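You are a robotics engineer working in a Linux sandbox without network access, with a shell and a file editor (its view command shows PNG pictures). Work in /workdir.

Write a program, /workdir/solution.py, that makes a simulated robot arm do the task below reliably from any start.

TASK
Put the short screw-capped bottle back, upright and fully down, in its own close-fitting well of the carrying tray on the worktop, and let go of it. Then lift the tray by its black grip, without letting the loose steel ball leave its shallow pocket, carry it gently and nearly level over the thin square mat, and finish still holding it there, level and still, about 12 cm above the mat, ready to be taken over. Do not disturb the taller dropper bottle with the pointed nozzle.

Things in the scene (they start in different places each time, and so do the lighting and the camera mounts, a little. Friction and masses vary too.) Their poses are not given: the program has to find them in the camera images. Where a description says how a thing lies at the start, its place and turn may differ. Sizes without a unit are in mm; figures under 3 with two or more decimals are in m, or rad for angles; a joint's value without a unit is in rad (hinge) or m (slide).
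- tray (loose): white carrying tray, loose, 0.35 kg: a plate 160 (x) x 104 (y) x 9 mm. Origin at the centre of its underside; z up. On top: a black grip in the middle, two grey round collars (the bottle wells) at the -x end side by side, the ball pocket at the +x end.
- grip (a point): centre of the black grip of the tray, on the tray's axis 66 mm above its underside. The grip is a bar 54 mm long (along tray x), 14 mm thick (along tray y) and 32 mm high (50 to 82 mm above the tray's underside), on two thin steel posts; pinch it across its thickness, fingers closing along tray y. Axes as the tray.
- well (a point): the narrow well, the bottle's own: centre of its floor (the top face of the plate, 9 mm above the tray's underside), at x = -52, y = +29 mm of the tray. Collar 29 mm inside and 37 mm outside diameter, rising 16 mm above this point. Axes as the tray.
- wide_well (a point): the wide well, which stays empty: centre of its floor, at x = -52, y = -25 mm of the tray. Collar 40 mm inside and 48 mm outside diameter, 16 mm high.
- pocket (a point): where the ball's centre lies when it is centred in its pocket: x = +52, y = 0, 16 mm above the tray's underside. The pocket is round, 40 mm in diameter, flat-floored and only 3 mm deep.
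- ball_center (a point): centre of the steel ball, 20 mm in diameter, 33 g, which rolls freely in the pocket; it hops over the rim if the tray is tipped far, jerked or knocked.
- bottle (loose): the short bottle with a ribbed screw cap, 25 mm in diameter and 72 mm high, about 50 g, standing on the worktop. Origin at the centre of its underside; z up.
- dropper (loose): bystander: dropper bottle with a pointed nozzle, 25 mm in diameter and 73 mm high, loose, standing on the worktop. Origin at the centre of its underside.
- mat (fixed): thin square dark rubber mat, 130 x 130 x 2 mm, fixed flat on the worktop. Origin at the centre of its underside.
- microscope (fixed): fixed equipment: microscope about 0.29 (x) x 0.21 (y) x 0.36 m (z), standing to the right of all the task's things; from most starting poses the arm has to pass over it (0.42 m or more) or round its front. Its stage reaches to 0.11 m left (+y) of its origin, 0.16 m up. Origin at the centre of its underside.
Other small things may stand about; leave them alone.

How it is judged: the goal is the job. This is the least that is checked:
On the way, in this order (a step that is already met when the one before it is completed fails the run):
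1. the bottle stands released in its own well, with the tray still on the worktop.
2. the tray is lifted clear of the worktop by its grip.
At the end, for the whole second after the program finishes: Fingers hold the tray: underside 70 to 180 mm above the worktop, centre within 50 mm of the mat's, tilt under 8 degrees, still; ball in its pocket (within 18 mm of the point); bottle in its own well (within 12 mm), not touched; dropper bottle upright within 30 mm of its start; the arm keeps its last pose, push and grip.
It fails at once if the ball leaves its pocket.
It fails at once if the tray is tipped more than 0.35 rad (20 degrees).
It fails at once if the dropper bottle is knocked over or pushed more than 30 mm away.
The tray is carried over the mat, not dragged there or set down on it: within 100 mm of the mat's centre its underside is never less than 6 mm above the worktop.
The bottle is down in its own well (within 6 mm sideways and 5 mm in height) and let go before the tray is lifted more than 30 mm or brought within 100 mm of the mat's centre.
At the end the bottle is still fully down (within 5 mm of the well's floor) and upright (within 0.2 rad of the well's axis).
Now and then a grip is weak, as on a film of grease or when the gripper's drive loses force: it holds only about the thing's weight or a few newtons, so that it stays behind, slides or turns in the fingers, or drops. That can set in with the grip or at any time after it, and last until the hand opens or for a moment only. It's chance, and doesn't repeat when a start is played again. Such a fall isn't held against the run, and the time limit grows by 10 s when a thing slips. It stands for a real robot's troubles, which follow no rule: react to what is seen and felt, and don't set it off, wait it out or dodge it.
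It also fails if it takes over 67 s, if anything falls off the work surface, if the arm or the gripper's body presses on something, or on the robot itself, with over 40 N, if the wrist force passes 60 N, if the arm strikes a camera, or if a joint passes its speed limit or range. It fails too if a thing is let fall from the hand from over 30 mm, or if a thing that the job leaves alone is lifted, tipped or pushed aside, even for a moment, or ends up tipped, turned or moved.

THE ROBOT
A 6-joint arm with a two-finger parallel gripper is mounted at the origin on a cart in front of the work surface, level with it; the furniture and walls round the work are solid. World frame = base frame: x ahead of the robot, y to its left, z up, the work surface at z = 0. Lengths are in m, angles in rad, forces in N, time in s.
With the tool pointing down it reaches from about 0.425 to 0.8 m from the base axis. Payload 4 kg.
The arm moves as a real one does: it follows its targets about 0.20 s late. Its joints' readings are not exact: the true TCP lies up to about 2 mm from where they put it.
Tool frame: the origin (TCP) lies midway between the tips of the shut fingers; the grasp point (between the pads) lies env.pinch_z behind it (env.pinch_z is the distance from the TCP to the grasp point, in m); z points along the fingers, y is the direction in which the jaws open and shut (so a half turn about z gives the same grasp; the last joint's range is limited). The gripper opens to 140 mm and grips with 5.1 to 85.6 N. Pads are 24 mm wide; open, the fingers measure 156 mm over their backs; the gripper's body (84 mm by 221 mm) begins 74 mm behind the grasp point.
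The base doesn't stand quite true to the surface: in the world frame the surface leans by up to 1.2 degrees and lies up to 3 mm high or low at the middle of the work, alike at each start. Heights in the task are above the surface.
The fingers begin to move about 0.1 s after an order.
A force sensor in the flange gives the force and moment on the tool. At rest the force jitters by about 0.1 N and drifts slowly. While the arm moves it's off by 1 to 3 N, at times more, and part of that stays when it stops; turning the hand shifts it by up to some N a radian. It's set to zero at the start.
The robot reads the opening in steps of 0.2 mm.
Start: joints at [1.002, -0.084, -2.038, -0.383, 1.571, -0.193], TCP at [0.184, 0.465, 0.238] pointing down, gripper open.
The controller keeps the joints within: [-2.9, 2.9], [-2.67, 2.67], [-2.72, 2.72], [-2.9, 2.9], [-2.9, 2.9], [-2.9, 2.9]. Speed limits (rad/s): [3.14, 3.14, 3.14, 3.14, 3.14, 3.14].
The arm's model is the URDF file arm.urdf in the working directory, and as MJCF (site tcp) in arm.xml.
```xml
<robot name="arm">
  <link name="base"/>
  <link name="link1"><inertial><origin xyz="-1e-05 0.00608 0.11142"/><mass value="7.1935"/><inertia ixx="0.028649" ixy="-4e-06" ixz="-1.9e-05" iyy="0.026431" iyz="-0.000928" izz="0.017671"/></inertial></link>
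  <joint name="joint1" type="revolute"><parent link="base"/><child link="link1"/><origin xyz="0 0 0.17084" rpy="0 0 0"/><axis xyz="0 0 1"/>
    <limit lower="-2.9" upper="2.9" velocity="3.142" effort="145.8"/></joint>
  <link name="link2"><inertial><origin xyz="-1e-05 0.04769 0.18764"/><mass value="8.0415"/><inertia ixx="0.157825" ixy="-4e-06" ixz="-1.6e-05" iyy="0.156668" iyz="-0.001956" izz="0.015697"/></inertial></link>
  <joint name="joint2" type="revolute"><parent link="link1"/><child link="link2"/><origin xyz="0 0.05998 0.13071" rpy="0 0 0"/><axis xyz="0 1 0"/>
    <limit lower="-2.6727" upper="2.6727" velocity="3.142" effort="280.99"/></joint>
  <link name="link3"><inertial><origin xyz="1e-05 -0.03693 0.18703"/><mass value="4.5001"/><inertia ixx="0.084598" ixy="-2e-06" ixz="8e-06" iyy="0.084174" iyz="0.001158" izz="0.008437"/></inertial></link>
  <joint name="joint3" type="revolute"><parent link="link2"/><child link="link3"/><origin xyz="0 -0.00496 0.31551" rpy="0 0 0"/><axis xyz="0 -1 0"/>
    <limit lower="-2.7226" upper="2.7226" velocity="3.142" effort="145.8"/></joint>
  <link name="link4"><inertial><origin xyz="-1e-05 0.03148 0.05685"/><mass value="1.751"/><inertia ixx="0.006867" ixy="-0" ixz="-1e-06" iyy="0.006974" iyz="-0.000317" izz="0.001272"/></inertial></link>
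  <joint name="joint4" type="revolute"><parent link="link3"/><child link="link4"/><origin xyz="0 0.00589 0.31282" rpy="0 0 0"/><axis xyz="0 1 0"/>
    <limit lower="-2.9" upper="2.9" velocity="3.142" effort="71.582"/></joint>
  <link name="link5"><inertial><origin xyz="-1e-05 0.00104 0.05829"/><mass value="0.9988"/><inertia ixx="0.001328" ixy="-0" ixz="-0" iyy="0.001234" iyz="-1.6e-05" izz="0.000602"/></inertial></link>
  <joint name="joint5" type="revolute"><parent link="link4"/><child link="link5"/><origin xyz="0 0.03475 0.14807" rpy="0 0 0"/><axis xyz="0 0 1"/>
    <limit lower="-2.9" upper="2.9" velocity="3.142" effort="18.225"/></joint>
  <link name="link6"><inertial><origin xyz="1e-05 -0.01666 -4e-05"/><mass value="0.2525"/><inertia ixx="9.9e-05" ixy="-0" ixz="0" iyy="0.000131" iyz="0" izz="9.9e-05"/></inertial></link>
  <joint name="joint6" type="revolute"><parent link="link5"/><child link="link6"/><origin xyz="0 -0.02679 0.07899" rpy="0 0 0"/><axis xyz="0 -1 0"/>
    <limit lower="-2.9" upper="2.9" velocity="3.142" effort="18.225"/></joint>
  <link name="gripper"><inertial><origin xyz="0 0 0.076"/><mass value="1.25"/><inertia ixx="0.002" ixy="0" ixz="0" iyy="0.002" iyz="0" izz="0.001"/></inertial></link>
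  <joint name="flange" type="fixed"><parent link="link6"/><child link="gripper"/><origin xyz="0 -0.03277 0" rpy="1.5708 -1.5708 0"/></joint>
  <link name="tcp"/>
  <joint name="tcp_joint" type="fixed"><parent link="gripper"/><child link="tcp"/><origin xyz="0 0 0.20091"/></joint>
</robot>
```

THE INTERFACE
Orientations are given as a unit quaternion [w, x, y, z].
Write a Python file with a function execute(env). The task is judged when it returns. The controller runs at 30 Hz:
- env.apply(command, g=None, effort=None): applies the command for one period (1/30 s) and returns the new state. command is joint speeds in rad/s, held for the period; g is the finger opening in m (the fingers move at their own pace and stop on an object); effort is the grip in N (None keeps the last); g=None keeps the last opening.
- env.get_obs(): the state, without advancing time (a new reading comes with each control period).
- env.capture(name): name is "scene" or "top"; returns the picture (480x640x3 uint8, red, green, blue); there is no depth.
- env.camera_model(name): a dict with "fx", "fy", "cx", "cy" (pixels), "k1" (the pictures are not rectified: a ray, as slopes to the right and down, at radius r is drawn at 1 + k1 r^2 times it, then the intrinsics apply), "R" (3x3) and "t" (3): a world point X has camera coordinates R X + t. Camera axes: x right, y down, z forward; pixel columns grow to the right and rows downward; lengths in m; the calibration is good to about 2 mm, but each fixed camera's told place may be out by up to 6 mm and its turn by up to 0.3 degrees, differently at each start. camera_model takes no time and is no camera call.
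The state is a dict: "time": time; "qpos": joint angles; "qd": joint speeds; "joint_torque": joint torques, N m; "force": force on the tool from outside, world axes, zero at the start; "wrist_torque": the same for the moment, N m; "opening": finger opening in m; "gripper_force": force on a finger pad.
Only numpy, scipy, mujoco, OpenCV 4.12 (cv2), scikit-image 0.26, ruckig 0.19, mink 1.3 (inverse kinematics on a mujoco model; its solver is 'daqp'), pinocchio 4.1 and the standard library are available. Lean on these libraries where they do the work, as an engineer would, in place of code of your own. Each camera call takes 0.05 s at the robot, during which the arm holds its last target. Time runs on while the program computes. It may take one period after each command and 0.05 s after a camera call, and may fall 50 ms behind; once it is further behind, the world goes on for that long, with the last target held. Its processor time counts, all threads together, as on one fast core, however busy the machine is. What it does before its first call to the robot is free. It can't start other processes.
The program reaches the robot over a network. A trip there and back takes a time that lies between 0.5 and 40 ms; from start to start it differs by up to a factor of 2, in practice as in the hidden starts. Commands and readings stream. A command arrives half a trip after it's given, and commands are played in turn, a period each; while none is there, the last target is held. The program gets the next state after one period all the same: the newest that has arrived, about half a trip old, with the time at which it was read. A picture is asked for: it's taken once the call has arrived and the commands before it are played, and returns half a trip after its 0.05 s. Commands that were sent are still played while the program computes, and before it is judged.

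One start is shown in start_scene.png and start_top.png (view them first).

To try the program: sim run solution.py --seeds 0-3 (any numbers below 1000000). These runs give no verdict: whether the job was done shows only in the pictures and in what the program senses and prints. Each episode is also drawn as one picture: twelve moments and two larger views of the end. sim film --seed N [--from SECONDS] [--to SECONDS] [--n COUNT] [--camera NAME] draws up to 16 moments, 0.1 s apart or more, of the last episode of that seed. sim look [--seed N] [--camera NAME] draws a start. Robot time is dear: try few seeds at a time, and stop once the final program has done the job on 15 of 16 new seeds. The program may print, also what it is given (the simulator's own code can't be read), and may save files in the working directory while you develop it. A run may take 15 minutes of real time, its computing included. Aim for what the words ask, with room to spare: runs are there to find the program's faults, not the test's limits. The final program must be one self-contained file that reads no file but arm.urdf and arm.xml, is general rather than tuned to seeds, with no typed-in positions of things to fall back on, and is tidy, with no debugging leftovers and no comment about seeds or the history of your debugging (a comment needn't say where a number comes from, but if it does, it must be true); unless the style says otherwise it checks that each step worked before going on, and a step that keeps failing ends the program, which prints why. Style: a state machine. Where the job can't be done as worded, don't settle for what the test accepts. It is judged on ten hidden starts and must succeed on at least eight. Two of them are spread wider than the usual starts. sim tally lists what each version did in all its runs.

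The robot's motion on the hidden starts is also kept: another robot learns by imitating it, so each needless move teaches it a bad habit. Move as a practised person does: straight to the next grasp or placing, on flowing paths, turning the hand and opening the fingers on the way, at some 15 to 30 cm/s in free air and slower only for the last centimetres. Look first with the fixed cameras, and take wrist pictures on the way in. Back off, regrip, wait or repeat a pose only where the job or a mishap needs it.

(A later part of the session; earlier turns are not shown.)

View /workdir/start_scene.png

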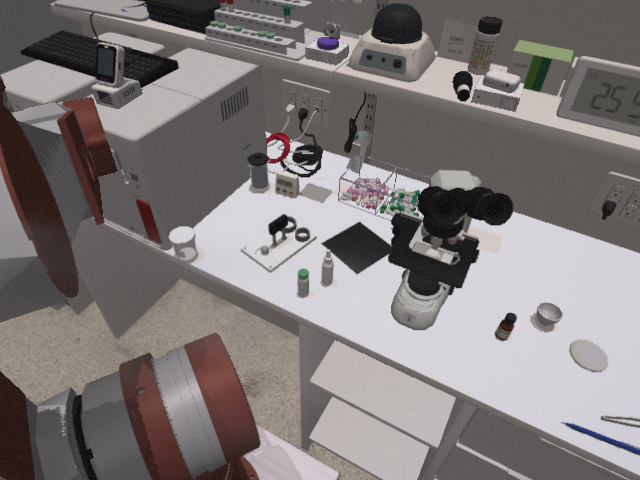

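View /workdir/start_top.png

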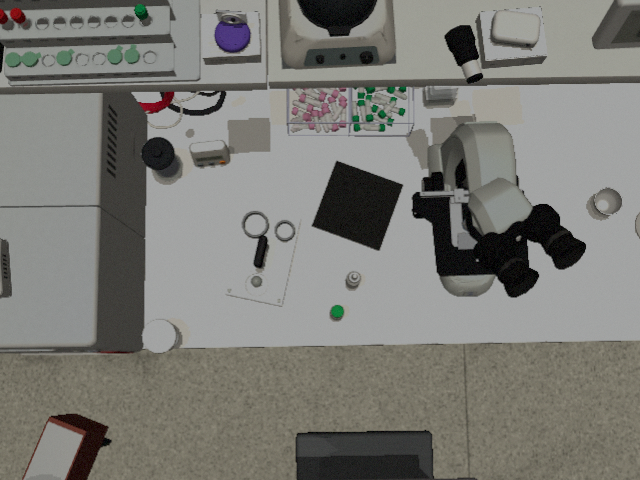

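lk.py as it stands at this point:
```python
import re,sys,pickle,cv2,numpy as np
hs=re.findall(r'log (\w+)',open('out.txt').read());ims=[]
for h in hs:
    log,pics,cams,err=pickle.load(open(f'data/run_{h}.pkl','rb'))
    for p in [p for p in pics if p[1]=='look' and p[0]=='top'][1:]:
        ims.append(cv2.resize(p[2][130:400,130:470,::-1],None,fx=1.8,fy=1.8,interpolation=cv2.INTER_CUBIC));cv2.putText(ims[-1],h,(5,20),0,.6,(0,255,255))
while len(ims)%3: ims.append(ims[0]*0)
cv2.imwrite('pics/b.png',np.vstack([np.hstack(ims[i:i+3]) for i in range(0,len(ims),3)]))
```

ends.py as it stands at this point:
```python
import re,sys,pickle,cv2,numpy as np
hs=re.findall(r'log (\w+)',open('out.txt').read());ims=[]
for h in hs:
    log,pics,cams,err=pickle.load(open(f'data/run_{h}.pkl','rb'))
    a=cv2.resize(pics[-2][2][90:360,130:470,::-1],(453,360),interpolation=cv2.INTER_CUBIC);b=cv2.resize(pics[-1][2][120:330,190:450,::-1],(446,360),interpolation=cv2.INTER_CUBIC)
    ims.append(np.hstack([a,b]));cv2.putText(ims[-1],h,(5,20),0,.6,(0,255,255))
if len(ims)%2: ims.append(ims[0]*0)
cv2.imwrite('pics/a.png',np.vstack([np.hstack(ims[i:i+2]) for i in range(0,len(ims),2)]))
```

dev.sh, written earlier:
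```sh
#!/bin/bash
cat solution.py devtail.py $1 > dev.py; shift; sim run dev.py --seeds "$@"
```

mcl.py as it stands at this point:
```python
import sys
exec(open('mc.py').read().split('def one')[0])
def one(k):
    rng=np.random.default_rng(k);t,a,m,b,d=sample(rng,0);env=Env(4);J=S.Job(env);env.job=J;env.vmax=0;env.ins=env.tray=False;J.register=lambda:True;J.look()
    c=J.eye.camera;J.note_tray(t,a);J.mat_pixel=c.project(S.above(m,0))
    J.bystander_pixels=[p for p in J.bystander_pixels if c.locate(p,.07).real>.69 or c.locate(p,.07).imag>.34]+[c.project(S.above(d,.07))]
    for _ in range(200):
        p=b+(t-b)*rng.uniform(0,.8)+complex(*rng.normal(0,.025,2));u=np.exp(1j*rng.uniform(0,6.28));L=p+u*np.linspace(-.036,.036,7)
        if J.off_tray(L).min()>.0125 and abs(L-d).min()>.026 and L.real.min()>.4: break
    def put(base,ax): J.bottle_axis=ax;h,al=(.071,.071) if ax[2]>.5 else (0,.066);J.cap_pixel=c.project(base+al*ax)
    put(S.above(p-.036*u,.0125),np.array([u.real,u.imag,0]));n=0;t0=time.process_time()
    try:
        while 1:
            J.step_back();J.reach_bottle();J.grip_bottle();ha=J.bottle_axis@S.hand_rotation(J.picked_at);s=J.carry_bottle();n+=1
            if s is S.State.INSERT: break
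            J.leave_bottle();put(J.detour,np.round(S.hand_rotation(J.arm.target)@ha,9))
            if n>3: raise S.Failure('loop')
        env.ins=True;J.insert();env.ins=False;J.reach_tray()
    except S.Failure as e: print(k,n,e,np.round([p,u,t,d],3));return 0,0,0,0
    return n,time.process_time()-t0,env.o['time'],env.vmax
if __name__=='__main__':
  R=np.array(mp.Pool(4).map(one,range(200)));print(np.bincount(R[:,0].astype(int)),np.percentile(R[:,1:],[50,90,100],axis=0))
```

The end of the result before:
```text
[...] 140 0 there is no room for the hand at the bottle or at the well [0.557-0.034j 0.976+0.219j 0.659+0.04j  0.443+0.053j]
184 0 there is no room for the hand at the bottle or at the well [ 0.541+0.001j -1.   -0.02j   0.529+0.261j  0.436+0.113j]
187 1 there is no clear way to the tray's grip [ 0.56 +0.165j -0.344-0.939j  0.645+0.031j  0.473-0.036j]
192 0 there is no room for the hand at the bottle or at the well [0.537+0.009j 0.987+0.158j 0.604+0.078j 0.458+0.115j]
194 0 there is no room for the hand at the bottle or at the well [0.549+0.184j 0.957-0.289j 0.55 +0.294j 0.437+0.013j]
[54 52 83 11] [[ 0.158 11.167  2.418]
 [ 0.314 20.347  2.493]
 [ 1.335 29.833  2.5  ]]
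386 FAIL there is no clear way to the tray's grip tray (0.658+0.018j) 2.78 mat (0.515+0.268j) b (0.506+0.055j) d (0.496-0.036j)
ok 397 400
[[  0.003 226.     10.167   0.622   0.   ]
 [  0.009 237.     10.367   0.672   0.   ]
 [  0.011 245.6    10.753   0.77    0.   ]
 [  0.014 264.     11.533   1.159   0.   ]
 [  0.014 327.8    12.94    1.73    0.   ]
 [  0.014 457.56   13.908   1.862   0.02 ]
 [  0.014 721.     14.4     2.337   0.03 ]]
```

```bash
cd /workdir; export OMP_NUM_THREADS=1; sed -i 's/^def one(k):/S.BOTTLE_OPENING=.038\ndef one(k):/' mcl.py; python mcl.py | tail -3; sed -i '/^S.BOTTLE_OPENING/d' mcl.py; ./dev.sh su_drop.py 3,8,15,12 | tee out.txt; python lk.py; python ends.py
```

View /workdir/pics/b.png

```text
[49 53 84 14] [[ 0.168 12.333  2.42 ]
 [ 0.301 20.383  2.494]
 [ 0.851 30.233  2.5  ]]
seed 3: ran (37.72 s, 0.78 s of it while the program computed)
  peaks (forces smoothed over 0.04 s; joint_speed as a share of its limit): {'wrist_N': 9.4, 'joint_speed': 0.68}
  printed:
      look: base [455.42  -2.26  -2.53] axis [0. 0. 1.] rest 0.0
    5.0 s: the bottle is not held firmly; will put the bottle down for a new grip
      look: base [484.8   84.75  10.45] axis [-0.27  0.96  0.  ] rest 0.0
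      touch 0.0 width 24.0
      look: base [455.35 -36.3   10.04] axis [-0.07  1.    0.  ] rest 0.0
      touch 15.2 width 24.2
    23.6 s: the bottle met the collar; will lower the bottle into the well
      touch 15.9 width 24.2
    24.6 s: the bottle met the collar; will lower the bottle into the well
      touch 15.8 width 24.2
    25.8 s: the bottle met the collar; will lower the bottle into the well
      touch 15.7 width 24.2
    26.9 s: the bottle met the collar; will lower the bottle into the well
      touch 0.7 width 24.2
    31.4 s: the tray is not held firmly; will put the tray down for a new grip
      touch 1.2 width 13.7
    DONE
    look@0.0 reach_bottle@0.1 grip_bottle@3.2 carry_bottle@3.7 put_bottle_back@5.0 step_back@5.3 look@7.6 reach_bottle@7.7 grip_bottle@9.9 carry_bottle@10.4 leave_bottle@12.7 step_back@14.0 look@16.6 reach_bottle@16.7 grip_bottle@18.9 carry_bottle@19.4 insert@22.8 reach_tray@28.6 grip_tray@30.5 carry_tray@30.9 put_tray_back@31.4 grip_tray@32.6 carry_tray@33.0
    log 31db24 cam [ 4.03 -0.89 -1.37 -1.51 -0.28 -2.94] 10
seed 8: ran (34.19 s, 0.52 s of it while the program computed)
  peaks (forces smoothed over 0.04 s; joint_speed as a share of its limit): {'wrist_N': 6.0, 'joint_speed': 0.62}
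  printed:
      look: base [453.04 -13.54  -2.57] axis [0. 0. 1.] rest 0.0
    5.1 s: the bottle is not held firmly; will put the bottle down for a new grip
      look: base [521.44 115.5   10.86] axis [0.16 0.99 0.  ] rest 0.0
      touch 0.1 width 24.0
      look: base [451.45 157.62  10.21] axis [-0.01 -1.    0.  ] rest 0.0
      touch 0.1 width 23.9
    DONE
    look@0.0 reach_bottle@0.1 grip_bottle@3.2 carry_bottle@3.7 put_bottle_back@5.1 step_back@5.5 look@7.7 reach_bottle@7.8 grip_bottle@11.8 carry_bottle@12.2 leave_bottle@15.9 step_back@17.2 look@19.7 reach_bottle@19.7 grip_bottle@21.8 carry_bottle@22.3 insert@25.8 reach_tray@27.3 grip_tray@29.2 carry_tray@29.6
    log 95a227 cam [-0.28 -1.21  1.32 -0.94  2.27 -2.9 ] 11
seed 15: ran (29.54 s, 0.62 s of it while the program computed)
  peaks (forces smoothed over 0.04 s; joint_speed as a share of its limit): {'wrist_N': 6.37, 'joint_speed': 0.73}
  printed:
      look: base [500.6   77.28  -2.08] axis [0. 0. 1.] rest 0.0
    4.8 s: the bottle is not held firmly; will put the bottle down for a new grip
      look: base [465.91 181.91  10.34] axis [-0.87  0.5   0.  ] rest 0.0
      touch -0.3 width 23.9
      look: base [480.54 179.42  -1.89] axis [0. 0. 1.] rest 0.0
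      touch -0.1 width 23.9
    DONE
    look@0.0 reach_bottle@0.1 grip_bottle@3.1 carry_bottle@3.5 put_bottle_back@4.8 step_back@5.2 look@7.2 reach_bottle@7.3 grip_bottle@10.6 carry_bottle@11.1 leave_bottle@13.6 step_back@14.9 look@17.2 reach_bottle@17.2 grip_bottle@19.1 carry_bottle@19.6 insert@21.6 reach_tray@23.1 grip_tray@25.0 carry_tray@25.4
    log 4e480c cam [-3.28 -3.19 -2.21 -3.55  0.89 -2.07] 11
seed 12: ran (23.42 s, 0.74 s of it while the program computed)
  peaks (forces smoothed over 0.04 s; joint_speed as a share of its limit): {'wrist_N': 6.34, 'joint_speed': 0.64}
  printed:
      look: base [527.48  35.81  -2.06] axis [0. 0. 1.] rest 0.0
    5.2 s: the bottle is not held firmly; will put the bottle down for a new grip
      look: base [577.29 130.48  10.92] axis [-0.57  0.82  0.  ] rest 0.0
      touch 0.5 width 24.0
    DONE
    look@0.0 reach_bottle@0.1 grip_bottle@3.2 carry_bottle@3.7 put_bottle_back@5.2 step_back@5.6 look@8.0 reach_bottle@8.0 grip_bottle@10.2 carry_bottle@10.6 insert@14.8 reach_tray@16.3 grip_tray@18.2 carry_tray@18.6
    log 91696d cam [-2.49  3.18  3.73  3.76 -1.23  1.06] 6
seed 3 drawn, picture: /workdir/pics/film_59_3.png
seed 8 drawn, picture: /workdir/pics/film_59_8.png
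seed 12 drawn, picture: /workdir/pics/film_59_12.png
seed 15 drawn, picture: /workdir/pics/film_59_15.png
4 run
```

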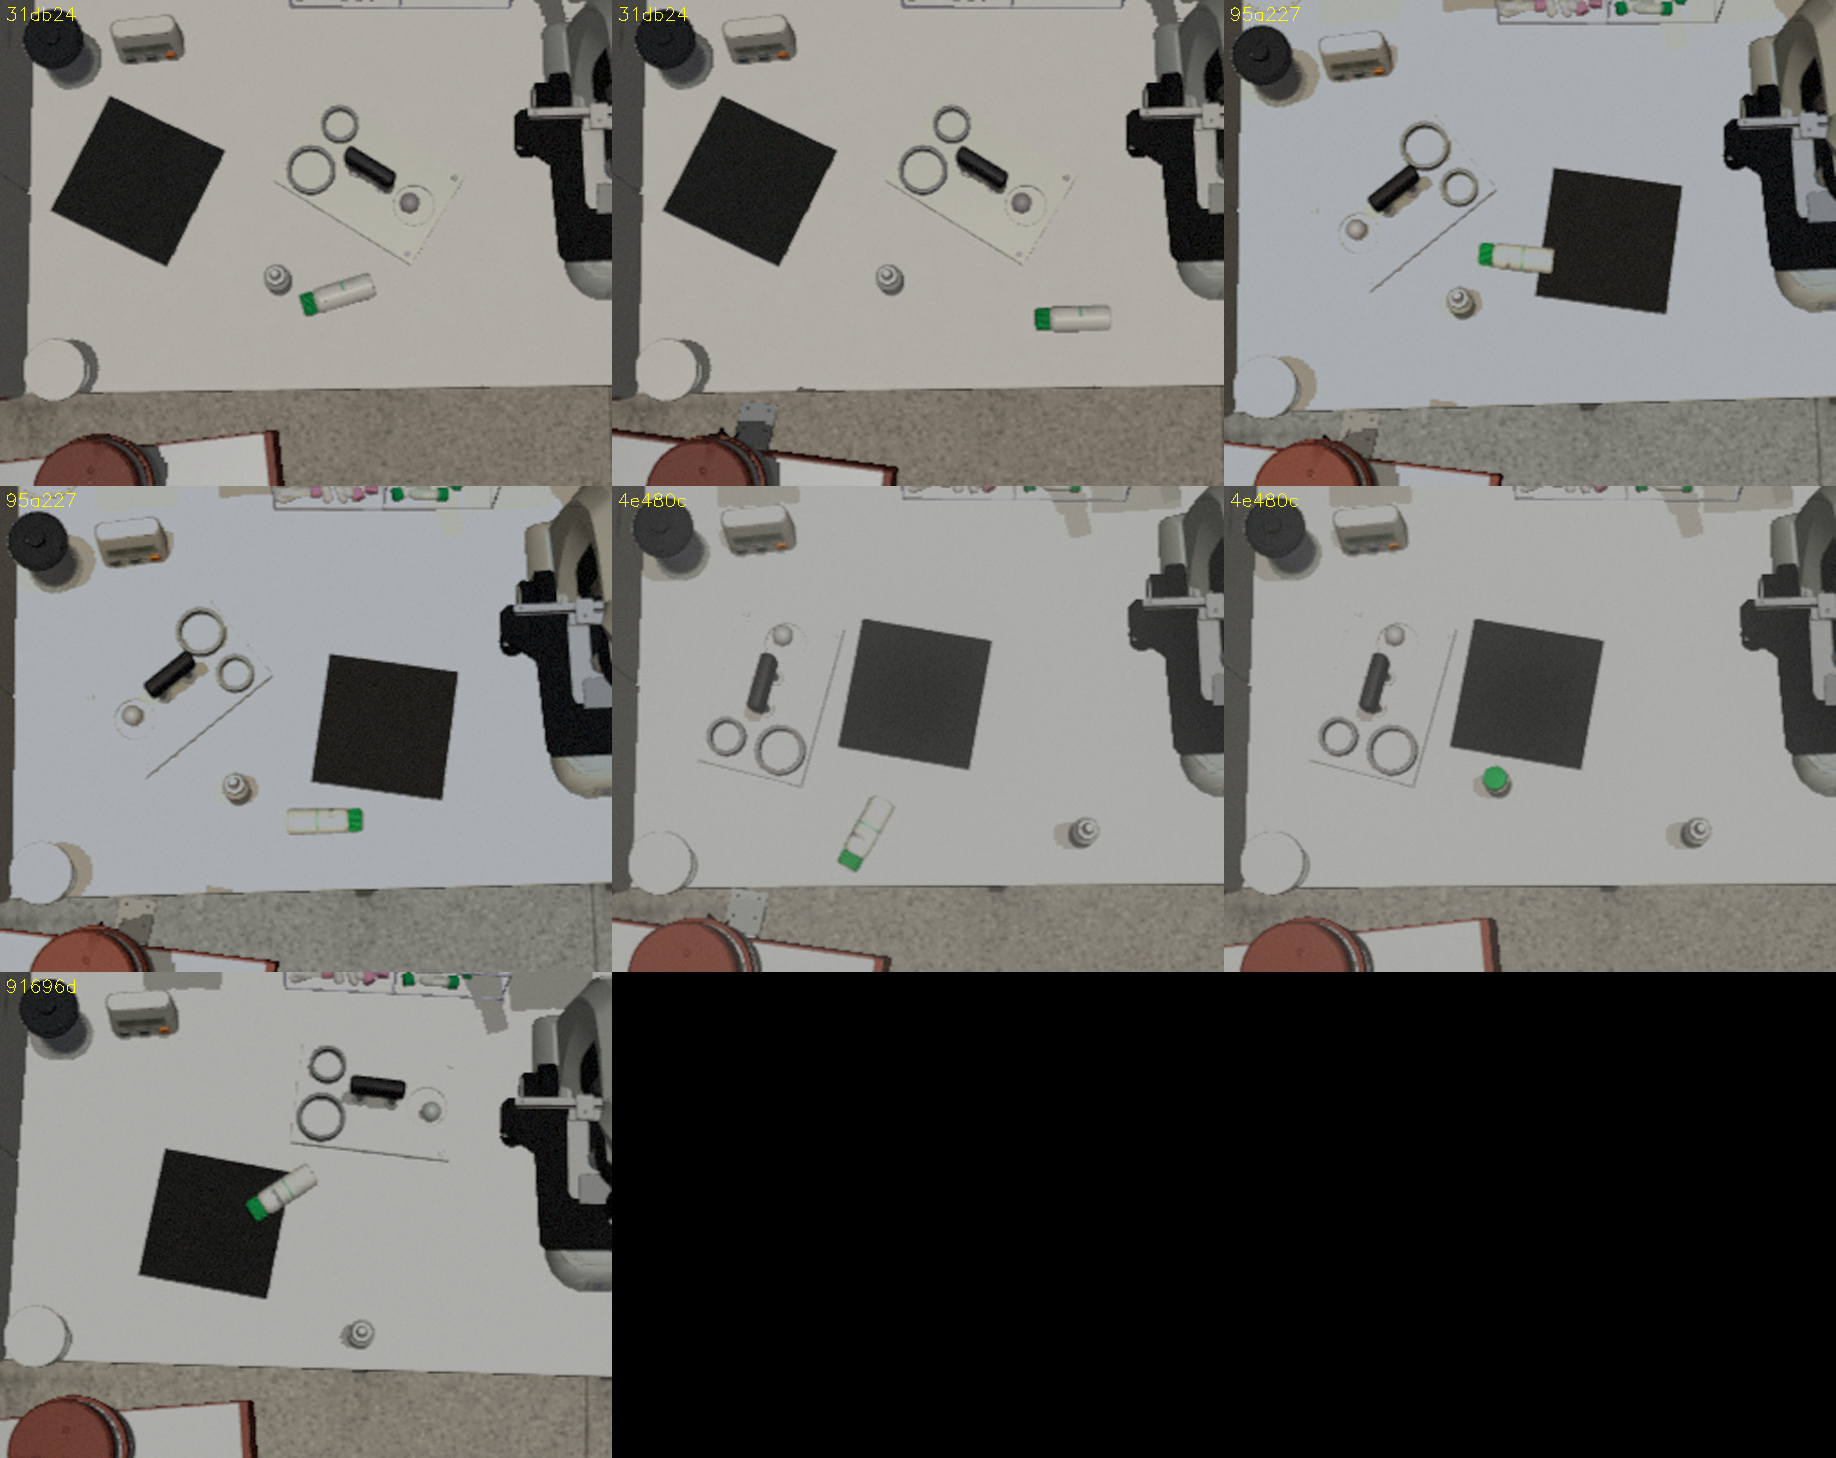

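```bash
cd /workdir && wc -l solution.py && sed -n 1,480p solution.py
```

```bash
cd /workdir && ls; cat dev.sh devtail.py su_drop.py su_plain.py ends.py ed.py; sim tally
```

```text
1182 solution.py
"""Put the bottle into its well, then lift the tray and hold it over the mat.

The well leaves 2 mm of play, far less than the error of the cameras' told poses. So the
top camera is registered to the arm as it works, on the light back face of the gripper.
Hand poses and paths are checked against a MuJoCo model of the arm and its surroundings.

A hand pose is (x, y, z, yaw, pitch) of the grasp point; pitch turns about the closing axis.
Points in a horizontal plane are complex numbers, x + iy, where that is shorter.
"""
import collections
import enum
import functools
import itertools

import cv2
import mujoco
import numpy as np
import ruckig
from scipy.ndimage import uniform_filter1d
from scipy.optimize import least_squares
from scipy.spatial.transform import Rotation

cv2.setNumThreads(1)
DT = 1 / 30
UP = np.array([0.0, 0.0, 1.0])
ARM_SPEC = mujoco.MjSpec.from_file("arm.xml")

# Calibration of this cell, measured with the top camera and by touch.
JOINT_OFFSETS = np.array([-1.65, -2.6, -5.1, 1.8, 3.2, 4.1]) * 1e-3  # true minus read
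FIRST_MOVE_SHIFT = np.array([0, 0, 0, -4.7e-3, 0, 0])  # joint 4 settles when it first moves
SURFACE = (0.0050, 0.0028, -0.0048)                    # z = a x + b y + c
FLANGE = 0.2009                                        # flange to TCP
FACE_HALF = np.array([0.0234, 0.1045])                 # the gripper's light back face
WORKTOP = (0.37, 0.78, -0.16, 0.42)                    # searched range of x and of y
FURNITURE = [((0.38, 0.90), (0.42, 0.90), (-0.1, 0.32)),     # cabinet on the left
             ((0.735, 1.0), (-0.6, 0.90), (0.335, 0.60)),    # shelf at the back
             ((0.36, 1.0), (-0.6, 0.90), (-0.1, -0.003)),    # worktop
             ((-0.4, 0.36), (-0.5, 0.50), (-0.1, 0.03)),     # the robot's cart
             ((-0.1, 0.10), (-0.1, 0.10), (0.0, 0.25))]      # the robot's base
# The microscope's outline, from the leftmost tip of its stage.
MICROSCOPE = [((-0.025, 0.024), (-0.2, 0.0), (0.065, 0.143)),     # stage knob
              ((0.006, 0.026), (-0.2, -0.008), (0.1, 0.156)),     # slide holder
              ((-0.118, 0.020), (-0.2, -0.031), (0.09, 0.143)),   # stage
              ((0.020, 0.060), (-0.2, -0.018), (0.03, 0.115)),    # focus knob
              ((-0.150, 0.040), (-0.2, -0.046), (0.0, 0.09)),     # foot, front
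              ((0.040, 0.140), (-0.2, -0.034), (0.0, 0.08)),      # foot, rear
              ((0.000, 0.140), (-0.2, -0.063), (0.0, 0.3)),       # column
              ((-0.115, 0.050), (-0.2, -0.063), (0.2, 0.37)),     # head
              ((-0.180, -0.09), (-0.3, -0.088), (0.27, 0.37))]    # eyepieces

# The things.
BOTTLE_RADIUS, BOTTLE_HEIGHT = 0.0125, 0.072
CAP_TOP, CAP_MIDDLE = 0.071, 0.066
WELL, WIDE_WELL, POCKET = -0.052 + 0.029j, -0.052 - 0.025j, 0.052 + 0j
PLATE_TOP, COLLAR_TOP, GRIP_THICKNESS = 0.009, 0.025, 0.014
BYSTANDER_RADIUS, BYSTANDER_HEIGHT = 0.018, 0.105  # covers the dropper with its nozzle
MAT_TOP = 0.002
HOLD_HEIGHT = MAT_TOP + 0.12

# Handling.
BOTTLE_EFFORT, TRAY_EFFORT = 16.0, 60.0
BOTTLE_OPENING, RELEASE_OPENING, TRAY_OPENING = 0.046, 0.036, 0.036
BOTTLE_WIDTHS, GRIP_WIDTHS = (0.0185, 0.0265), (0.0115, 0.0155)
HOVER = 0.022         # the bottle's height over the well's floor where it starts to feel its way
FEEL_SPEED = 0.025
# Offsets to try if the bottle meets the collar: first along the pads, which do not centre it.
COLLAR_SEARCH = (0.0045, -0.0045, 0.004j, -0.004j)
VIEWPOINT = (0.31, 0.27, 0.22)  # here the hand hides none of the worktop from the top camera
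MARGIN = 0.014        # clearance sought along a path
MAX_TRIES = 5
# Ways to hold the bottle: (handicap, the hand's lean from the bottle's axis, distance from its base).
STANDING_GRASPS = [(0, 0, 0.054), (2, 0.3, 0.054), (3, 0, 0.075), (3.5, 0.55, 0.054), (4, 0.3, 0.074),
                   (4.5, 0.55, 0.068), (5, 0.8, 0.054)]
LYING_GRASPS = [(0, 0.8, 0.046), (1, 1.05, 0.046), (1, 0.6, 0.046)]
YAWS = np.radians(np.arange(-180, 181, 10))
Pace = collections.namedtuple("Pace", "speed accel jerk turn_speed turn_accel")
FREE = Pace(0.29, 1.1, 7.0, 1.7, 5.0)
LADEN = Pace(0.24, 0.9, 6.0, 1.4, 4.0)
GENTLE = Pace(0.16, 0.36, 1.3, 0.7, 1.2)


class Failure(Exception):
    """The job cannot go on."""


def surface(z):
    return SURFACE[0] * np.real(z) + SURFACE[1] * np.imag(z) + SURFACE[2]


def above(z, height):
    """The world points at a height over the worktop."""
    return np.stack([np.real(z), np.imag(z), surface(z) + height], -1)


def flat(points):
    return points[..., 0] + 1j * points[..., 1]


def smoothstep(u):
    u = np.clip(u, 0, 1)
    return u * u * (3 - 2 * u)


def disc(radius):
    return cv2.getStructuringElement(cv2.MORPH_ELLIPSE, (2 * radius + 1, 2 * radius + 1))


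# ---------------------------------------------------------------------------- cameras

class Camera:
    def __init__(self, model, error=np.zeros(6)):
        self.model = model
        self.focal = np.array([model["fx"], model["fy"]])
        self.centre = np.array([model["cx"], model["cy"]])
        self.R = model["R"] @ Rotation.from_rotvec(error[:3]).as_matrix().T
        self.origin = -model["R"].T @ model["t"] + error[3:]

    def project(self, points):
        local = (points - self.origin) @ self.R.T
        s = local[..., :2] / local[..., 2:]
        return s * (1 + self.model["k1"] * (s * s).sum(-1, keepdims=True)) * self.focal + self.centre

    def cast(self, pixels, point, normal):
        """Where the pixels' rays meet a plane."""
        s = drawn = (pixels - self.centre) / self.focal
        for _ in range(2):
            s = drawn / (1 + self.model["k1"] * (s * s).sum(-1, keepdims=True))
        rays = s @ self.R[:2] + self.R[2]
        return self.origin + rays * ((point - self.origin) @ normal / (rays @ normal))[..., None]

    def locate(self, pixels, height):
        """Where the pixels lie if they show something at this height over the worktop."""
        return flat(self.cast(pixels, above(0j, height), np.array([-SURFACE[0], -SURFACE[1], 1])))

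    def sample(self, image, points):
        pixels = self.project(points).astype(np.float32)
        return cv2.remap(image, pixels, None, cv2.INTER_LINEAR).astype(np.float32)

    def plan_view(self, image, height, step):
        """The image redrawn on a grid at a height over the worktop, and that grid."""
        grid = np.arange(*WORKTOP[:2], step)[:, None] + 1j * np.arange(*WORKTOP[2:], step)
        pixels = self.project(above(grid[::8, ::8], height)).astype(np.float32)
        pixels = cv2.warpAffine(pixels, np.diag([8.0, 8, 1])[:2], grid.shape[::-1],
                                borderMode=cv2.BORDER_REPLICATE)
        return cv2.remap(image, pixels, None, cv2.INTER_LINEAR), grid


class HandEye:
    """Corrects the top camera's pose from sightings of the gripper's back face."""
    PRIOR = np.array([0.002] * 3 + [0.003] * 3)

    def __init__(self, model):
        self.camera = Camera(model)
        self.error = np.zeros(6)
        self.views = []

    def add(self, image, flange, R, doubt):
        """Use one picture; doubt is how well the flange's place is known. True if it was seen."""
        pixels, axes, sides = self._edges(image, flange, R)
        if (axes == 0).sum() < 4 or (axes == 1).sum() < 3:
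            return False
        self.views.append((flange, R, pixels, axes, sides, doubt * np.sqrt(len(axes) / 2)))
        self.error = least_squares(self._misfit, self.error, loss="soft_l1", max_nfev=5).x
        self.camera = Camera(self.camera.model, self.error * self.PRIOR)
        return True

    def _misfit(self, error):
        camera = Camera(self.camera.model, error * self.PRIOR)
        misfit = [error]
        for flange, R, pixels, axes, sides, doubt in self.views:
            local = (camera.cast(pixels, flange, R[:, 2]) - flange) @ R
            misfit.append((local[np.arange(len(axes)), axes] - sides * FACE_HALF[axes]) / doubt)
        return np.concatenate(misfit)

    def _edges(self, image, flange, R):
        """Pixels on the edge between the face and its red frame, with the side each is on."""
        reach = 18
        x, y = np.arange(-30 - reach, 31 + reach) * 1e-3, np.arange(-111 - reach, 112 + reach) * 1e-3
        patch = self.camera.sample(image, flange + x[:, None, None] * R[:, 0] + y[:, None] * R[:, 1])
        red = np.clip((patch[..., 0] - patch[..., 1]) / (patch[..., 0] + patch[..., 1] + 20), 0, 0.25)
        past_x = np.abs(x[reach:-reach, None]) - FACE_HALF[0]
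        past_y = np.abs(y[reach:-reach]) - FACE_HALF[1]
        past = np.maximum(past_x, past_y)
        frame = np.sign(past - 0.0005) * (np.abs(past - 0.0005) < 0.0025) * (past_y > -0.045)
        match = cv2.matchTemplate(red, (frame * (1 + (past_y > past_x))).astype(np.float32), cv2.TM_CCORR)
        centre = flange + R[:, :2] @ (np.array(np.unravel_index(match.argmax(), match.shape)) - reach) * 1e-3

        lengthwise = np.arange(0.058, 0.1, 0.008)
        stations = [(0, s) for s in np.r_[-lengthwise, lengthwise]]
        stations += [(1, s) for s in np.linspace(-0.015, 0.015, 5)]
        across, along = np.arange(-28, 17) * 0.00025, np.linspace(-0.0035, 0.0035, 8)
        found = []
        for (axis, station), side in itertools.product(stations, (-1, 1)):
            normal, tangent = side * R[:, axis], R[:, 1 - axis]
            spot = centre + FACE_HALF[axis] * normal + station * tangent
            strip = self.camera.sample(image, spot + across[:, None, None] * normal + along[:, None] * tangent)
            grey = strip[:12].mean((0, 1))
            if grey[1] < 40 or strip[:12, :, 1].std() > 0.06 * grey[1] or abs(grey[0] / grey[1] - 1) > 0.2:
                continue
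            r, g, _ = (strip.mean(1) / grey).T
            k = np.argmax(g < 0.72)
            if 14 <= k < len(across) - 4 and np.any(r[k:k + 8] > 1.2 * g[k:k + 8]):
                offset = np.interp(0.72, g[[k, k - 1]], across[[k, k - 1]])
                found.append((*self.camera.project(spot + offset * normal), axis, side))
        found = np.reshape(found, (-1, 4))
        return found[:, :2], found[:, 2].astype(int), found[:, 3]


# ---------------------------------------------------------------------------- finding things

def balance(image, camera):
    """The image scaled so that the worktop's colour is (1, 1, 1)."""
    worktop = np.percentile(camera.plan_view(image, 0, 0.008)[0].reshape(-1, 3), 65, axis=0)
    return image.astype(np.float32) / worktop.astype(np.float32)


def grey_of(image):
    return cv2.cvtColor(image, cv2.COLOR_RGB2GRAY)


def find_tray(image, camera):
    """The tray's centre and unit x axis: two dark rings and a dark bar, rightly placed."""
    step = 0.0015
    grey = grey_of(image)
    view, grid = camera.plan_view(np.log(grey + 0.15), 0.015, step)
    lines = np.minimum(cv2.morphologyEx(view, cv2.MORPH_BLACKHAT, disc(4)), 0.3)

    def ring_response(radius):
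        off = np.abs(np.hypot(*np.mgrid[-21:22, -21:22]) * step - radius)
        on, beside = np.clip((0.0028 - off) / step, 0, 1), np.clip((0.002 - np.abs(off - 0.006)) / step, 0, 1)
        return cv2.filter2D(lines, -1, (on / on.sum() - beside / beside.sum()).astype(np.float32))

    wide, narrow = ring_response(0.022), ring_response(0.0165)
    peaks = np.flatnonzero(wide == cv2.dilate(wide, disc(3)))
    peaks = peaks[np.argsort(-wide.flat[peaks])[:10]]
    axes = np.exp(1j * np.radians(np.arange(0, 360, 2)))
    centres = grid.flat[peaks][:, None] - WIDE_WELL * axes
    cell = ((centres + WELL * axes - grid[0, 0]) / step).astype(np.complex64)
    bar = np.max([camera.sample(grey, above(centres + x * axes, 0.075)) for x in np.linspace(-0.02, 0.02, 7)], 0)
    score = (wide.flat[peaks][:, None] + cv2.remap(narrow, cell.imag, cell.real, cv2.INTER_LINEAR)
             + 0.4 * np.clip(1 - bar, 0, 0.5))
    i, j = np.unravel_index(score.argmax(), score.shape)
    if score[i, j] < 0.34:
        raise Failure("the tray is not to be seen")
    return refine_tray(grey, camera, centres[i, j], axes[j])


def refine_tray(grey, camera, centre, axis):
    """Fit a drawing of the collars, the grip and their shadows to the pixels (lengths in mm)."""
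    pixels = camera.project(above(centre, 0.02)).astype(int) + np.mgrid[-52:53, -52:53].reshape(2, -1).T
    pixels = pixels[((pixels >= 0) & (pixels < grey.shape[::-1])).all(1)]
    floor, rim = ((camera.locate(pixels, h) - centre) / axis * 1e3 for h in (PLATE_TOP, COLLAR_TOP))
    sight = rim - floor  # how far a line of sight moves sideways over a collar's height
    wells, inner = np.array([WELL, WIDE_WELL]) * 1e3, np.array([14.5, 20.0])
    to_collar = np.abs(np.abs((floor + sight / 2)[:, None] - wells) - inner - 2)
    at_grip = floor + sight * 57 / 16
    used = ((to_collar.min(1) < 7) | ((np.abs(at_grip.real) < 34) & (np.abs(at_grip.imag) < 15))
            | ((np.abs(floor.real + 10) < 62) & (np.abs(floor.imag) < 48) & (pixels % 2 == 0).all(1)))
    floor, sight, nearest = floor[used], sight[used], to_collar[used].argmin(1)
    seen = grey[pixels[used, 1], pixels[used, 0]].astype(float)
    levels = np.array([[42], [46], [52], [57], [62], [68], [72]]) / 16
    half_widths = np.array([[4], [7], [7], [7], [7], [7], [4]])

    def cover(depth):
        return np.clip(0.5 + depth / 2.2, 0, 1)

    def hits_collar(start, run, k):
        p = start - wells[k]
        closest = p + run * np.clip(-(p * np.conj(run)).real / (np.abs(run) ** 2 + 1e-9), 0, 1)
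        farthest = np.maximum(np.abs(p), np.abs(p + run))
        return np.maximum(cover(inner[k] + 4 - np.abs(closest)) + cover(farthest - inner[k]) - 1, 0)

    def hits_grip(start, run):
        p = start + levels * run
        return cover(np.minimum(26.5 - np.abs(p.real), half_widths - np.abs(p.imag)).max(0))

    def misfit(v):
        start, light = (floor - complex(*v[:2])) * np.exp(-1j * v[2] / 54), complex(*v[3:])
        grip = hits_grip(start, sight)
        collar = hits_collar(start, sight, nearest) * (1 - grip)
        radial = start + sight - wells[nearest]
        outward = np.abs(radial) - inner[nearest] - 2
        top = cover(2 - np.abs(outward)) * (1 - grip)
        wall = np.maximum(collar - top, 0)
        facing = wall * np.sign(outward) * radial / (np.abs(radial) + 1e-9)
        shade = np.max([hits_collar(start, light, 0), hits_collar(start, light, 1), hits_grip(start, light)], 0)
        plate = 1 - collar - grip
        parts = np.array([plate * (1 - shade), plate * shade, top, wall, facing.real, facing.imag, grip])
        return np.linalg.solve(parts @ parts.T + 1e-3 * np.eye(7), parts @ seen) @ parts - seen

    def fit(v):
        return least_squares(misfit, v, loss="soft_l1", f_scale=0.04, ftol=2e-3, max_nfev=10)

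    def best_of(starts):
        return min(starts, key=lambda v: np.abs(misfit(v)).sum())

    lights = np.outer([2, 4.5, 8, 13, 20], np.exp(0.2j * np.pi * np.arange(10))).ravel()
    first = fit(best_of(np.array([0, 0, 0, s.real, s.imag]) for s in lights))
    nudges = 1.5 * np.exp(0.25j * np.pi * np.arange(8))
    second = fit(best_of(first.x + [s.real, s.imag, 0, 0, 0] for s in nudges))
    v = min(first, second, key=lambda result: result.cost).x
    return centre + axis * complex(*v[:2]) * 1e-3, axis * np.exp(1j * v[2] / 54)


def find_cap(image, camera):
    """The green cap's pixel, its length over its width, and the direction of that width."""
    view, grid = camera.plan_view(image, CAP_TOP, 0.001)
    green = view[..., 1] - (view[..., 0] + view[..., 2]) / 2
    count, labels, stats, _ = cv2.connectedComponentsWithStats((green > 0.12).astype(np.uint8))
    blobs = [k for k in range(1, count) if 165 < stats[k, cv2.CC_STAT_AREA] < 700]
    if not blobs:
        return None
    blob = labels == max(blobs, key=lambda k: stats[k, cv2.CC_STAT_AREA])
    around = cv2.dilate(blob.astype(np.uint8), disc(2)) > 0
    weights = np.clip(green[around] / np.percentile(green[blob], 80) - 0.15, 0, 0.7)
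    middle = np.average(grid[around], weights=weights)
    spread, directions = np.linalg.eigh(np.cov(grid[blob].real, grid[blob].imag))
    return camera.project(above(middle, CAP_TOP)), np.sqrt(spread[1] / spread[0]), complex(*directions[:, 0])


def find_mat(image, camera):
    """The centre of the square that is dark inside and light all round."""
    step = 0.003
    view, grid = camera.plan_view(grey_of(image), MAT_TOP, step)
    dark = np.clip((0.75 - view) / 0.3, 0, 1)
    cells = (np.mgrid[-36:37, -36:37].T @ [1j, 1]) * step
    best, centre = 0.55, None
    for angle in np.radians(np.arange(0, 90, 7.5)):
        turned = cells * np.exp(-1j * angle)
        size = np.maximum(np.abs(turned.real), np.abs(turned.imag))
        inside, outside = size < 0.064, (size > 0.066) & (size < 0.076)
        score = cv2.filter2D(dark, -1, (inside / inside.sum() - outside / outside.sum()).astype(np.float32))
        if score.max() > best:
            best, centre = score.max(), grid.flat[score.argmax()]
    if centre is None:
        raise Failure("the mat is not to be seen")
    return centre


def find_microscope(image, camera, mat):
    """The leftmost tip of the black stage that reaches in from the right."""
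    view, grid = camera.plan_view(grey_of(image), 0.135, 0.0015)
    from_mat = camera.locate(camera.project(above(grid, 0.135)), MAT_TOP) - mat
    dark = cv2.morphologyEx((view < 0.5).astype(np.uint8), cv2.MORPH_OPEN, disc(4))
    dark[np.abs(from_mat) < 0.075] = 0
    count, labels, stats, _ = cv2.connectedComponentsWithStats(dark)
    blobs = [k for k in range(1, count) if stats[k, cv2.CC_STAT_LEFT] == 0]
    if not blobs:
        raise Failure("the microscope is not to be seen")
    stage = grid[labels == max(blobs, key=lambda k: stats[k, cv2.CC_STAT_AREA])]
    left = stage.imag.max()
    return stage[stage.imag > left - 0.008].real.mean() + 1j * left


def find_bystanders(top, top_camera, side, side_camera, known):
    """Small standing things: edges running every way from above, and something upright from the side."""
    view, grid = top_camera.plan_view(grey_of(top), 0.07, 0.002)
    fine = view - cv2.medianBlur(view, 5)
    detail = np.sqrt(np.maximum(cv2.cornerMinEigenVal(np.clip(fine, -0.12, 0.12), 11), 0))
    lightest = np.max([side_camera.plan_view(grey_of(side), h, 0.002)[0] for h in (0.015, 0.03, 0.045)], 0)
    score = cv2.blur(detail, (3, 3)) * cv2.dilate(np.clip((1 - lightest) / 0.25, 0, 1), disc(5))
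    score[known(grid)] = 0
    # The dropper is somewhere in the open, so the best spot there always counts.
    in_the_open = (np.abs(grid.real - 0.545) < 0.15) & (grid.imag < 0.335)
    score /= np.where(in_the_open, min(0.05, 0.9 * score[in_the_open].max()), 0.035)
    spots = []
    while score.max() > 1:
        spots.append(grid.flat[score.argmax()])
        score[np.abs(grid - spots[-1]) < 0.025] = 0
    return spots


def find_body_direction(image, earlier, camera, cap, axis):
    """The direction from a lying bottle's base to its cap: the body is new in the picture."""
    change = np.minimum(np.abs(grey_of(image) - grey_of(earlier)), 0.25)
    body = np.linspace(0.015, 0.062, 16)[:, None] + 1j * np.linspace(-0.012, 0.012, 9)
    return max((axis, -axis), key=lambda u: camera.sample(change, above(cap - u * body, BOTTLE_RADIUS)).mean())


# ---------------------------------------------------------------------------- geometry and paths

def hand_rotation(pose):
    cy, sy, cp, sp = np.cos(pose[3]), np.sin(pose[3]), np.cos(pose[4]), np.sin(pose[4])
    return np.array([[cy * cp, sy, -cy * sp], [sy * cp, -cy, -sy * sp], [-sp, 0, -cp]])


Grasp = collections.namedtuple("Grasp", "axis lean along yaw pitch")


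def grasps_of(axis, lean, along, yaws):
    """The grasps of a bottle that lean so from its axis: any yaw if it stands, across it if it lies."""
    if axis[2] > 0.5:
        return [Grasp(axis, lean, along, yaw, lean) for yaw in yaws]
    heading = np.angle(flat(axis) * -np.sign(lean))
    return [Grasp(axis, lean, along, heading + 2 * np.pi * k, lean - np.sign(lean) * np.pi / 2) for k in (-1, 0, 1)]


def place_pose(place, yaw, pitch, held):
    """The hand's pose that puts a point, given in hand axes, at a place."""
    return np.r_[place - hand_rotation([0, 0, 0, yaw, pitch]) @ held, yaw, pitch]


def box(x, y, z, origin=0j, axis=1 + 0j):
    """A geom given by its ranges along the axes of a frame that is turned about z."""
    middle = origin + axis * complex(np.mean(x), np.mean(y))
    half_turn = np.angle(axis) / 2
    return dict(type=mujoco.mjtGeom.mjGEOM_BOX, pos=[middle.real, middle.imag, np.mean(z)],
                size=np.ptp([x, y, z], axis=1) / 2, quat=[np.cos(half_turn), 0, 0, np.sin(half_turn)])


def rod(start, end, radius):
    return dict(type=mujoco.mjtGeom.mjGEOM_CYLINDER, fromto=[*start, *end], size=[radius, 0, 0])


def post(spot, radius, height):
    return rod(above(spot, 0), above(spot, height), radius)


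class Kinematics:
    def __init__(self, pinch, spec=ARM_SPEC):
        self.model = spec.compile()
        self.data = mujoco.MjData(self.model)
        self.pinch = pinch
        self.limits = self.model.jnt_range[:, 1] - 0.05

    def forward(self, q):
        """The grasp point and the hand's rotation."""
        self.data.qpos[:] = q
        mujoco.mj_kinematics(self.model, self.data)
        R = self.data.site_xmat[0].reshape(3, 3).copy()
        return self.data.site_xpos[0] - self.pinch * R[:, 2], R

    def pose(self, q):
        p, R = self.forward(q)
        yaw = np.arctan2(R[0, 1], -R[1, 1])
        yaw += 2 * np.pi * np.round((q[0] - q[5] - yaw) / (2 * np.pi))
        return np.array([*p, yaw, np.arctan2(-R[2, 0], -R[2, 2])])

    def inverse(self, pose, q=None):
        """The joints for a pose, from q or else from the elbow-up posture; None if out of reach."""
        if q is None:
            bearing = np.arctan2(pose[1], pose[0]) - 0.18
            q = np.array([bearing, 0.45, -1.95, -0.83, np.pi / 2, bearing - pose[3]])
        goal, jacobian = hand_rotation(pose), np.zeros((6, 6))
        for _ in range(15):
            p, R = self.forward(q)
            turn = goal @ R.T
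            error = np.concatenate([pose[:3] - p, (turn - turn.T)[[2, 0, 1], [1, 2, 0]] / 2])
            if np.abs(error).max() < 1e-5:
                return q if np.all(np.abs(q) < self.limits) and q[2] < 0 and q[4] > 0.2 else None
            mujoco.mj_comPos(self.model, self.data)
            mujoco.mj_jac(self.model, self.data, jacobian[:3], jacobian[3:], p, self.model.site_bodyid[0])
            step = np.linalg.solve(jacobian, error)
            q = q + step / max(1, np.abs(step).max() / 0.5)
        return None


class Room(Kinematics):
    """Distances between obstacles and the arm with its fingers and its load (in flange axes)."""

    def __init__(self, pinch, obstacles, opening, load=()):
        spec = ARM_SPEC.copy()
        finger = (opening / 2, opening / 2 + 0.009)
        parts = {"link3": [rod((0, -0.04, 0), (0, -0.04, 0.31), 0.06)],
                 "link4": [rod((0, -0.102, 0), (0, 0.066, 0), 0.048), rod((0, 0.035, 0), (0, 0.035, 0.23), 0.038)],
                 "gripper": [rod((0, 0, -0.1), (0, 0, 0), 0.036),
                             box((-0.028, 0.028), (-0.111, 0.111), (0, 0.1155)),
                             box((-0.058, 0), (-0.025, 0.025), (0, 0.1155)),
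                             box((-0.012, 0.012), finger, (0.1155, FLANGE)),
                             box((-0.012, 0.012), np.negative(finger), (0.1155, FLANGE)), *load],
                 "world": obstacles}
        for name, geoms in parts.items():
            for geom in geoms:
                spec.body(name).add_geom(density=0, **geom)
        super().__init__(pinch, spec)
        self.fixed = len(obstacles)

    def clearance(self, poses, floor=-1.0, allowances=itertools.repeat(0.0)):
        """The least distance, plus its allowance, over the poses: up to MARGIN, giving up below `floor`."""
        least, q, n = MARGIN, None, self.fixed
```

```text
arm.py
arm.urdf
arm.xml
data
dbg.py
dev.py
dev.sh
devtail.py
ed.py
ends.py
fake.py
grab.out
grab.py
lg.py
lk.py
mark.py
mc.py
mcd.py
mcl.py
mont.py
out.txt
p1.py
p2.py
p3.py
pics
probe_base.py
solution.py
start_scene.png
start_top.png
su_check.py
su_drop.py
su_plain.py
su_rim.py
t1.py
t10.py
t11.py
t12.py
t13.py
t14.py
t15.py
t16.py
t17.py
t2.py
t3.py
t4.py
t5.py
t6.py
t7.py
t8.py
t9.py
util.py
vis0.py
vis1.py
#!/bin/bash
cat solution.py devtail.py $1 > dev.py; shift; sim run dev.py --seeds "$@"


import pickle, hashlib, time as _t
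class Spy:
    def __init__(s,env): s.env=env;s.pinch_z=env.pinch_z;s.log=[];s.pics=[];s.tag='';s.job=None;s.fault=None
    def get_obs(s): return s.env.get_obs()
    def camera_model(s,n): return s.env.camera_model(n)
    def capture(s,n):
        b=s.env.get_obs();im=s.env.capture(n);s.pics.append((n,s.tag,im,b,s.env.get_obs(),len(s.log)));return im
    def apply(s,v,g=None,e=None):
        if s.fault: g,e=s.fault(s,g,e)
        o=s.env.apply(v,g,e);s.log.append((s.tag,v,g,e,o,s.job.arm.target.copy()));return o
def execute(env):
    np.set_printoptions(precision=2,suppress=True,linewidth=200)
    spy=Spy(env);job=spy.job=Job(spy);line=[]
    for st in State:
        n=st.name.lower()
        if hasattr(job,n):
            def wrap(f,n):
                def g():
                    spy.tag=n;line.append('%s@%.1f'%(n,job.arm.state['time']));return f()
                return g
            setattr(job,n,wrap(getattr(job,n),n))
    setup(job,spy)
    try: job.run();print('DONE')
    except Failure as f: print('Stopped',f)
    finally:
        print(' '.join(line));spy.tag='end';spy.capture('top');spy.capture('scene')
        h=hashlib.md5(repr(env.camera_model('top')['t']).encode()+env.camera_model('top')['t'].tobytes()).hexdigest()[:6]
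        print('log',h,'cam',job.eye.error*job.eye.PRIOR*1e3,len(job.eye.views))
        pickle.dump((spy.log,spy.pics,{n:env.camera_model(n) for n in ('top','scene')},job.eye.error),open('data/run_%s.pkl'%h,'wb'))
def setup(job,spy):
    fd=job.arm.feel_down
    def feel(*a):
        r=fd(*a);print('  touch',None if r is None else '%.1f'%((r-a[0])*1e3),'width %.1f'%(job.arm.width*1e3));return r
    job.arm.feel_down=feel
    rng=np.random.default_rng();when=rng.uniform(.7,1.2);st={}
    def fault(s,g,e):
        if s.tag=='carry_bottle': st.setdefault('t',s.job.arm.state['time'])
        if 't' in st and 0<s.job.arm.state['time']-st['t']-when<.3: return .03,e
        return g,e
    spy.fault=fault;look=job.look
    def look2():
        s=look();print('  look: base',job.bottle_base()*1e3,'axis',job.bottle_axis,'rest',job.bottle_rest);return s
    job.look=look2
def setup(job,spy):
    fd=job.arm.feel_down
    def feel(*a):
        r=fd(*a);print('  touch',None if r is None else '%.1f'%((r-a[0])*1e3),'width %.1f'%(job.arm.width*1e3));return r
    job.arm.feel_down=feel
import re,sys,pickle,cv2,numpy as np
hs=re.findall(r'log (\w+)',open('out.txt').read());ims=[]
for h in hs:
    log,pics,cams,err=pickle.load(open(f'data/run_{h}.pkl','rb'))
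    a=cv2.resize(pics[-2][2][90:360,130:470,::-1],(453,360),interpolation=cv2.INTER_CUBIC);b=cv2.resize(pics[-1][2][120:330,190:450,::-1],(446,360),interpolation=cv2.INTER_CUBIC)
    ims.append(np.hstack([a,b]));cv2.putText(ims[-1],h,(5,20),0,.6,(0,255,255))
if len(ims)%2: ims.append(ims[0]*0)
cv2.imwrite('pics/a.png',np.vstack([np.hstack(ims[i:i+2]) for i in range(0,len(ims),2)]))
class Ed:
    def __init__(s): s.s=open('solution.py').read()
    def sub(s,a,b,new):
        i=s.s.index(a);j=s.s.index(b,i);s.s=s.s[:i]+new+s.s[j:]
    def rep(s,a,b):
        assert s.s.count(a)==1,(a,s.s.count(a));s.s=s.s.replace(a,b)
    def save(s): open('solution.py','w').write(s.s)
version 1, grab.py: 8 runs, on seeds 0-7; peak wrist force 0 N, highest fall 0 mm, largest shift of a thing to be left alone 0 mm
version 2, p1.py: 1 runs, on seeds 0; peak wrist force 52 N, highest fall 0 mm, largest shift of a thing to be left alone 0 mm
version 3, grab.py: 24 runs, on seeds 8-31; peak wrist force 0 N, highest fall 0 mm, largest shift of a thing to be left alone 0 mm
version 4, p2.py: 4 runs, on seeds 1,4,20,25; peak wrist force 2 N, highest fall 0 mm, largest shift of a thing to be left alone 0 mm
version 5, p3.py: 1 runs, on seeds 4; peak wrist force 7 N, highest fall 0 mm, largest shift of a thing to be left alone 0 mm
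version 6, dev.py: 3 runs, on seeds 0-1,4; peak wrist force 6 N, highest fall 0 mm, largest shift of a thing to be left alone 0 mm
version 7, dev.py: 6 runs, on seeds 5,9,13,20,22,29; peak wrist force 6 N, highest fall 0 mm, largest shift of a thing to be left alone 0 mm
version 8, dev.py: 3 runs, on seeds 2,6,10; peak wrist force 9 N, highest fall 0 mm, largest shift of a thing to be left alone 0 mm
version 9, dev.py: 2 runs, on seeds 6,10; peak wrist force 11 N, highest fall 0 mm, largest shift of a thing to be left alone 0 mm
version 10, dev.py: 3 runs, on seeds 3,8,15; peak wrist force 6 N, highest fall 69 mm, largest shift of a thing to be left alone 4 mm
version 11, dev.py: 4 runs, on seeds 3,8,12,15; peak wrist force 9 N, highest fall 56 mm, largest shift of a thing to be left alone 0 mm
The program as it stands hasn't run.
```

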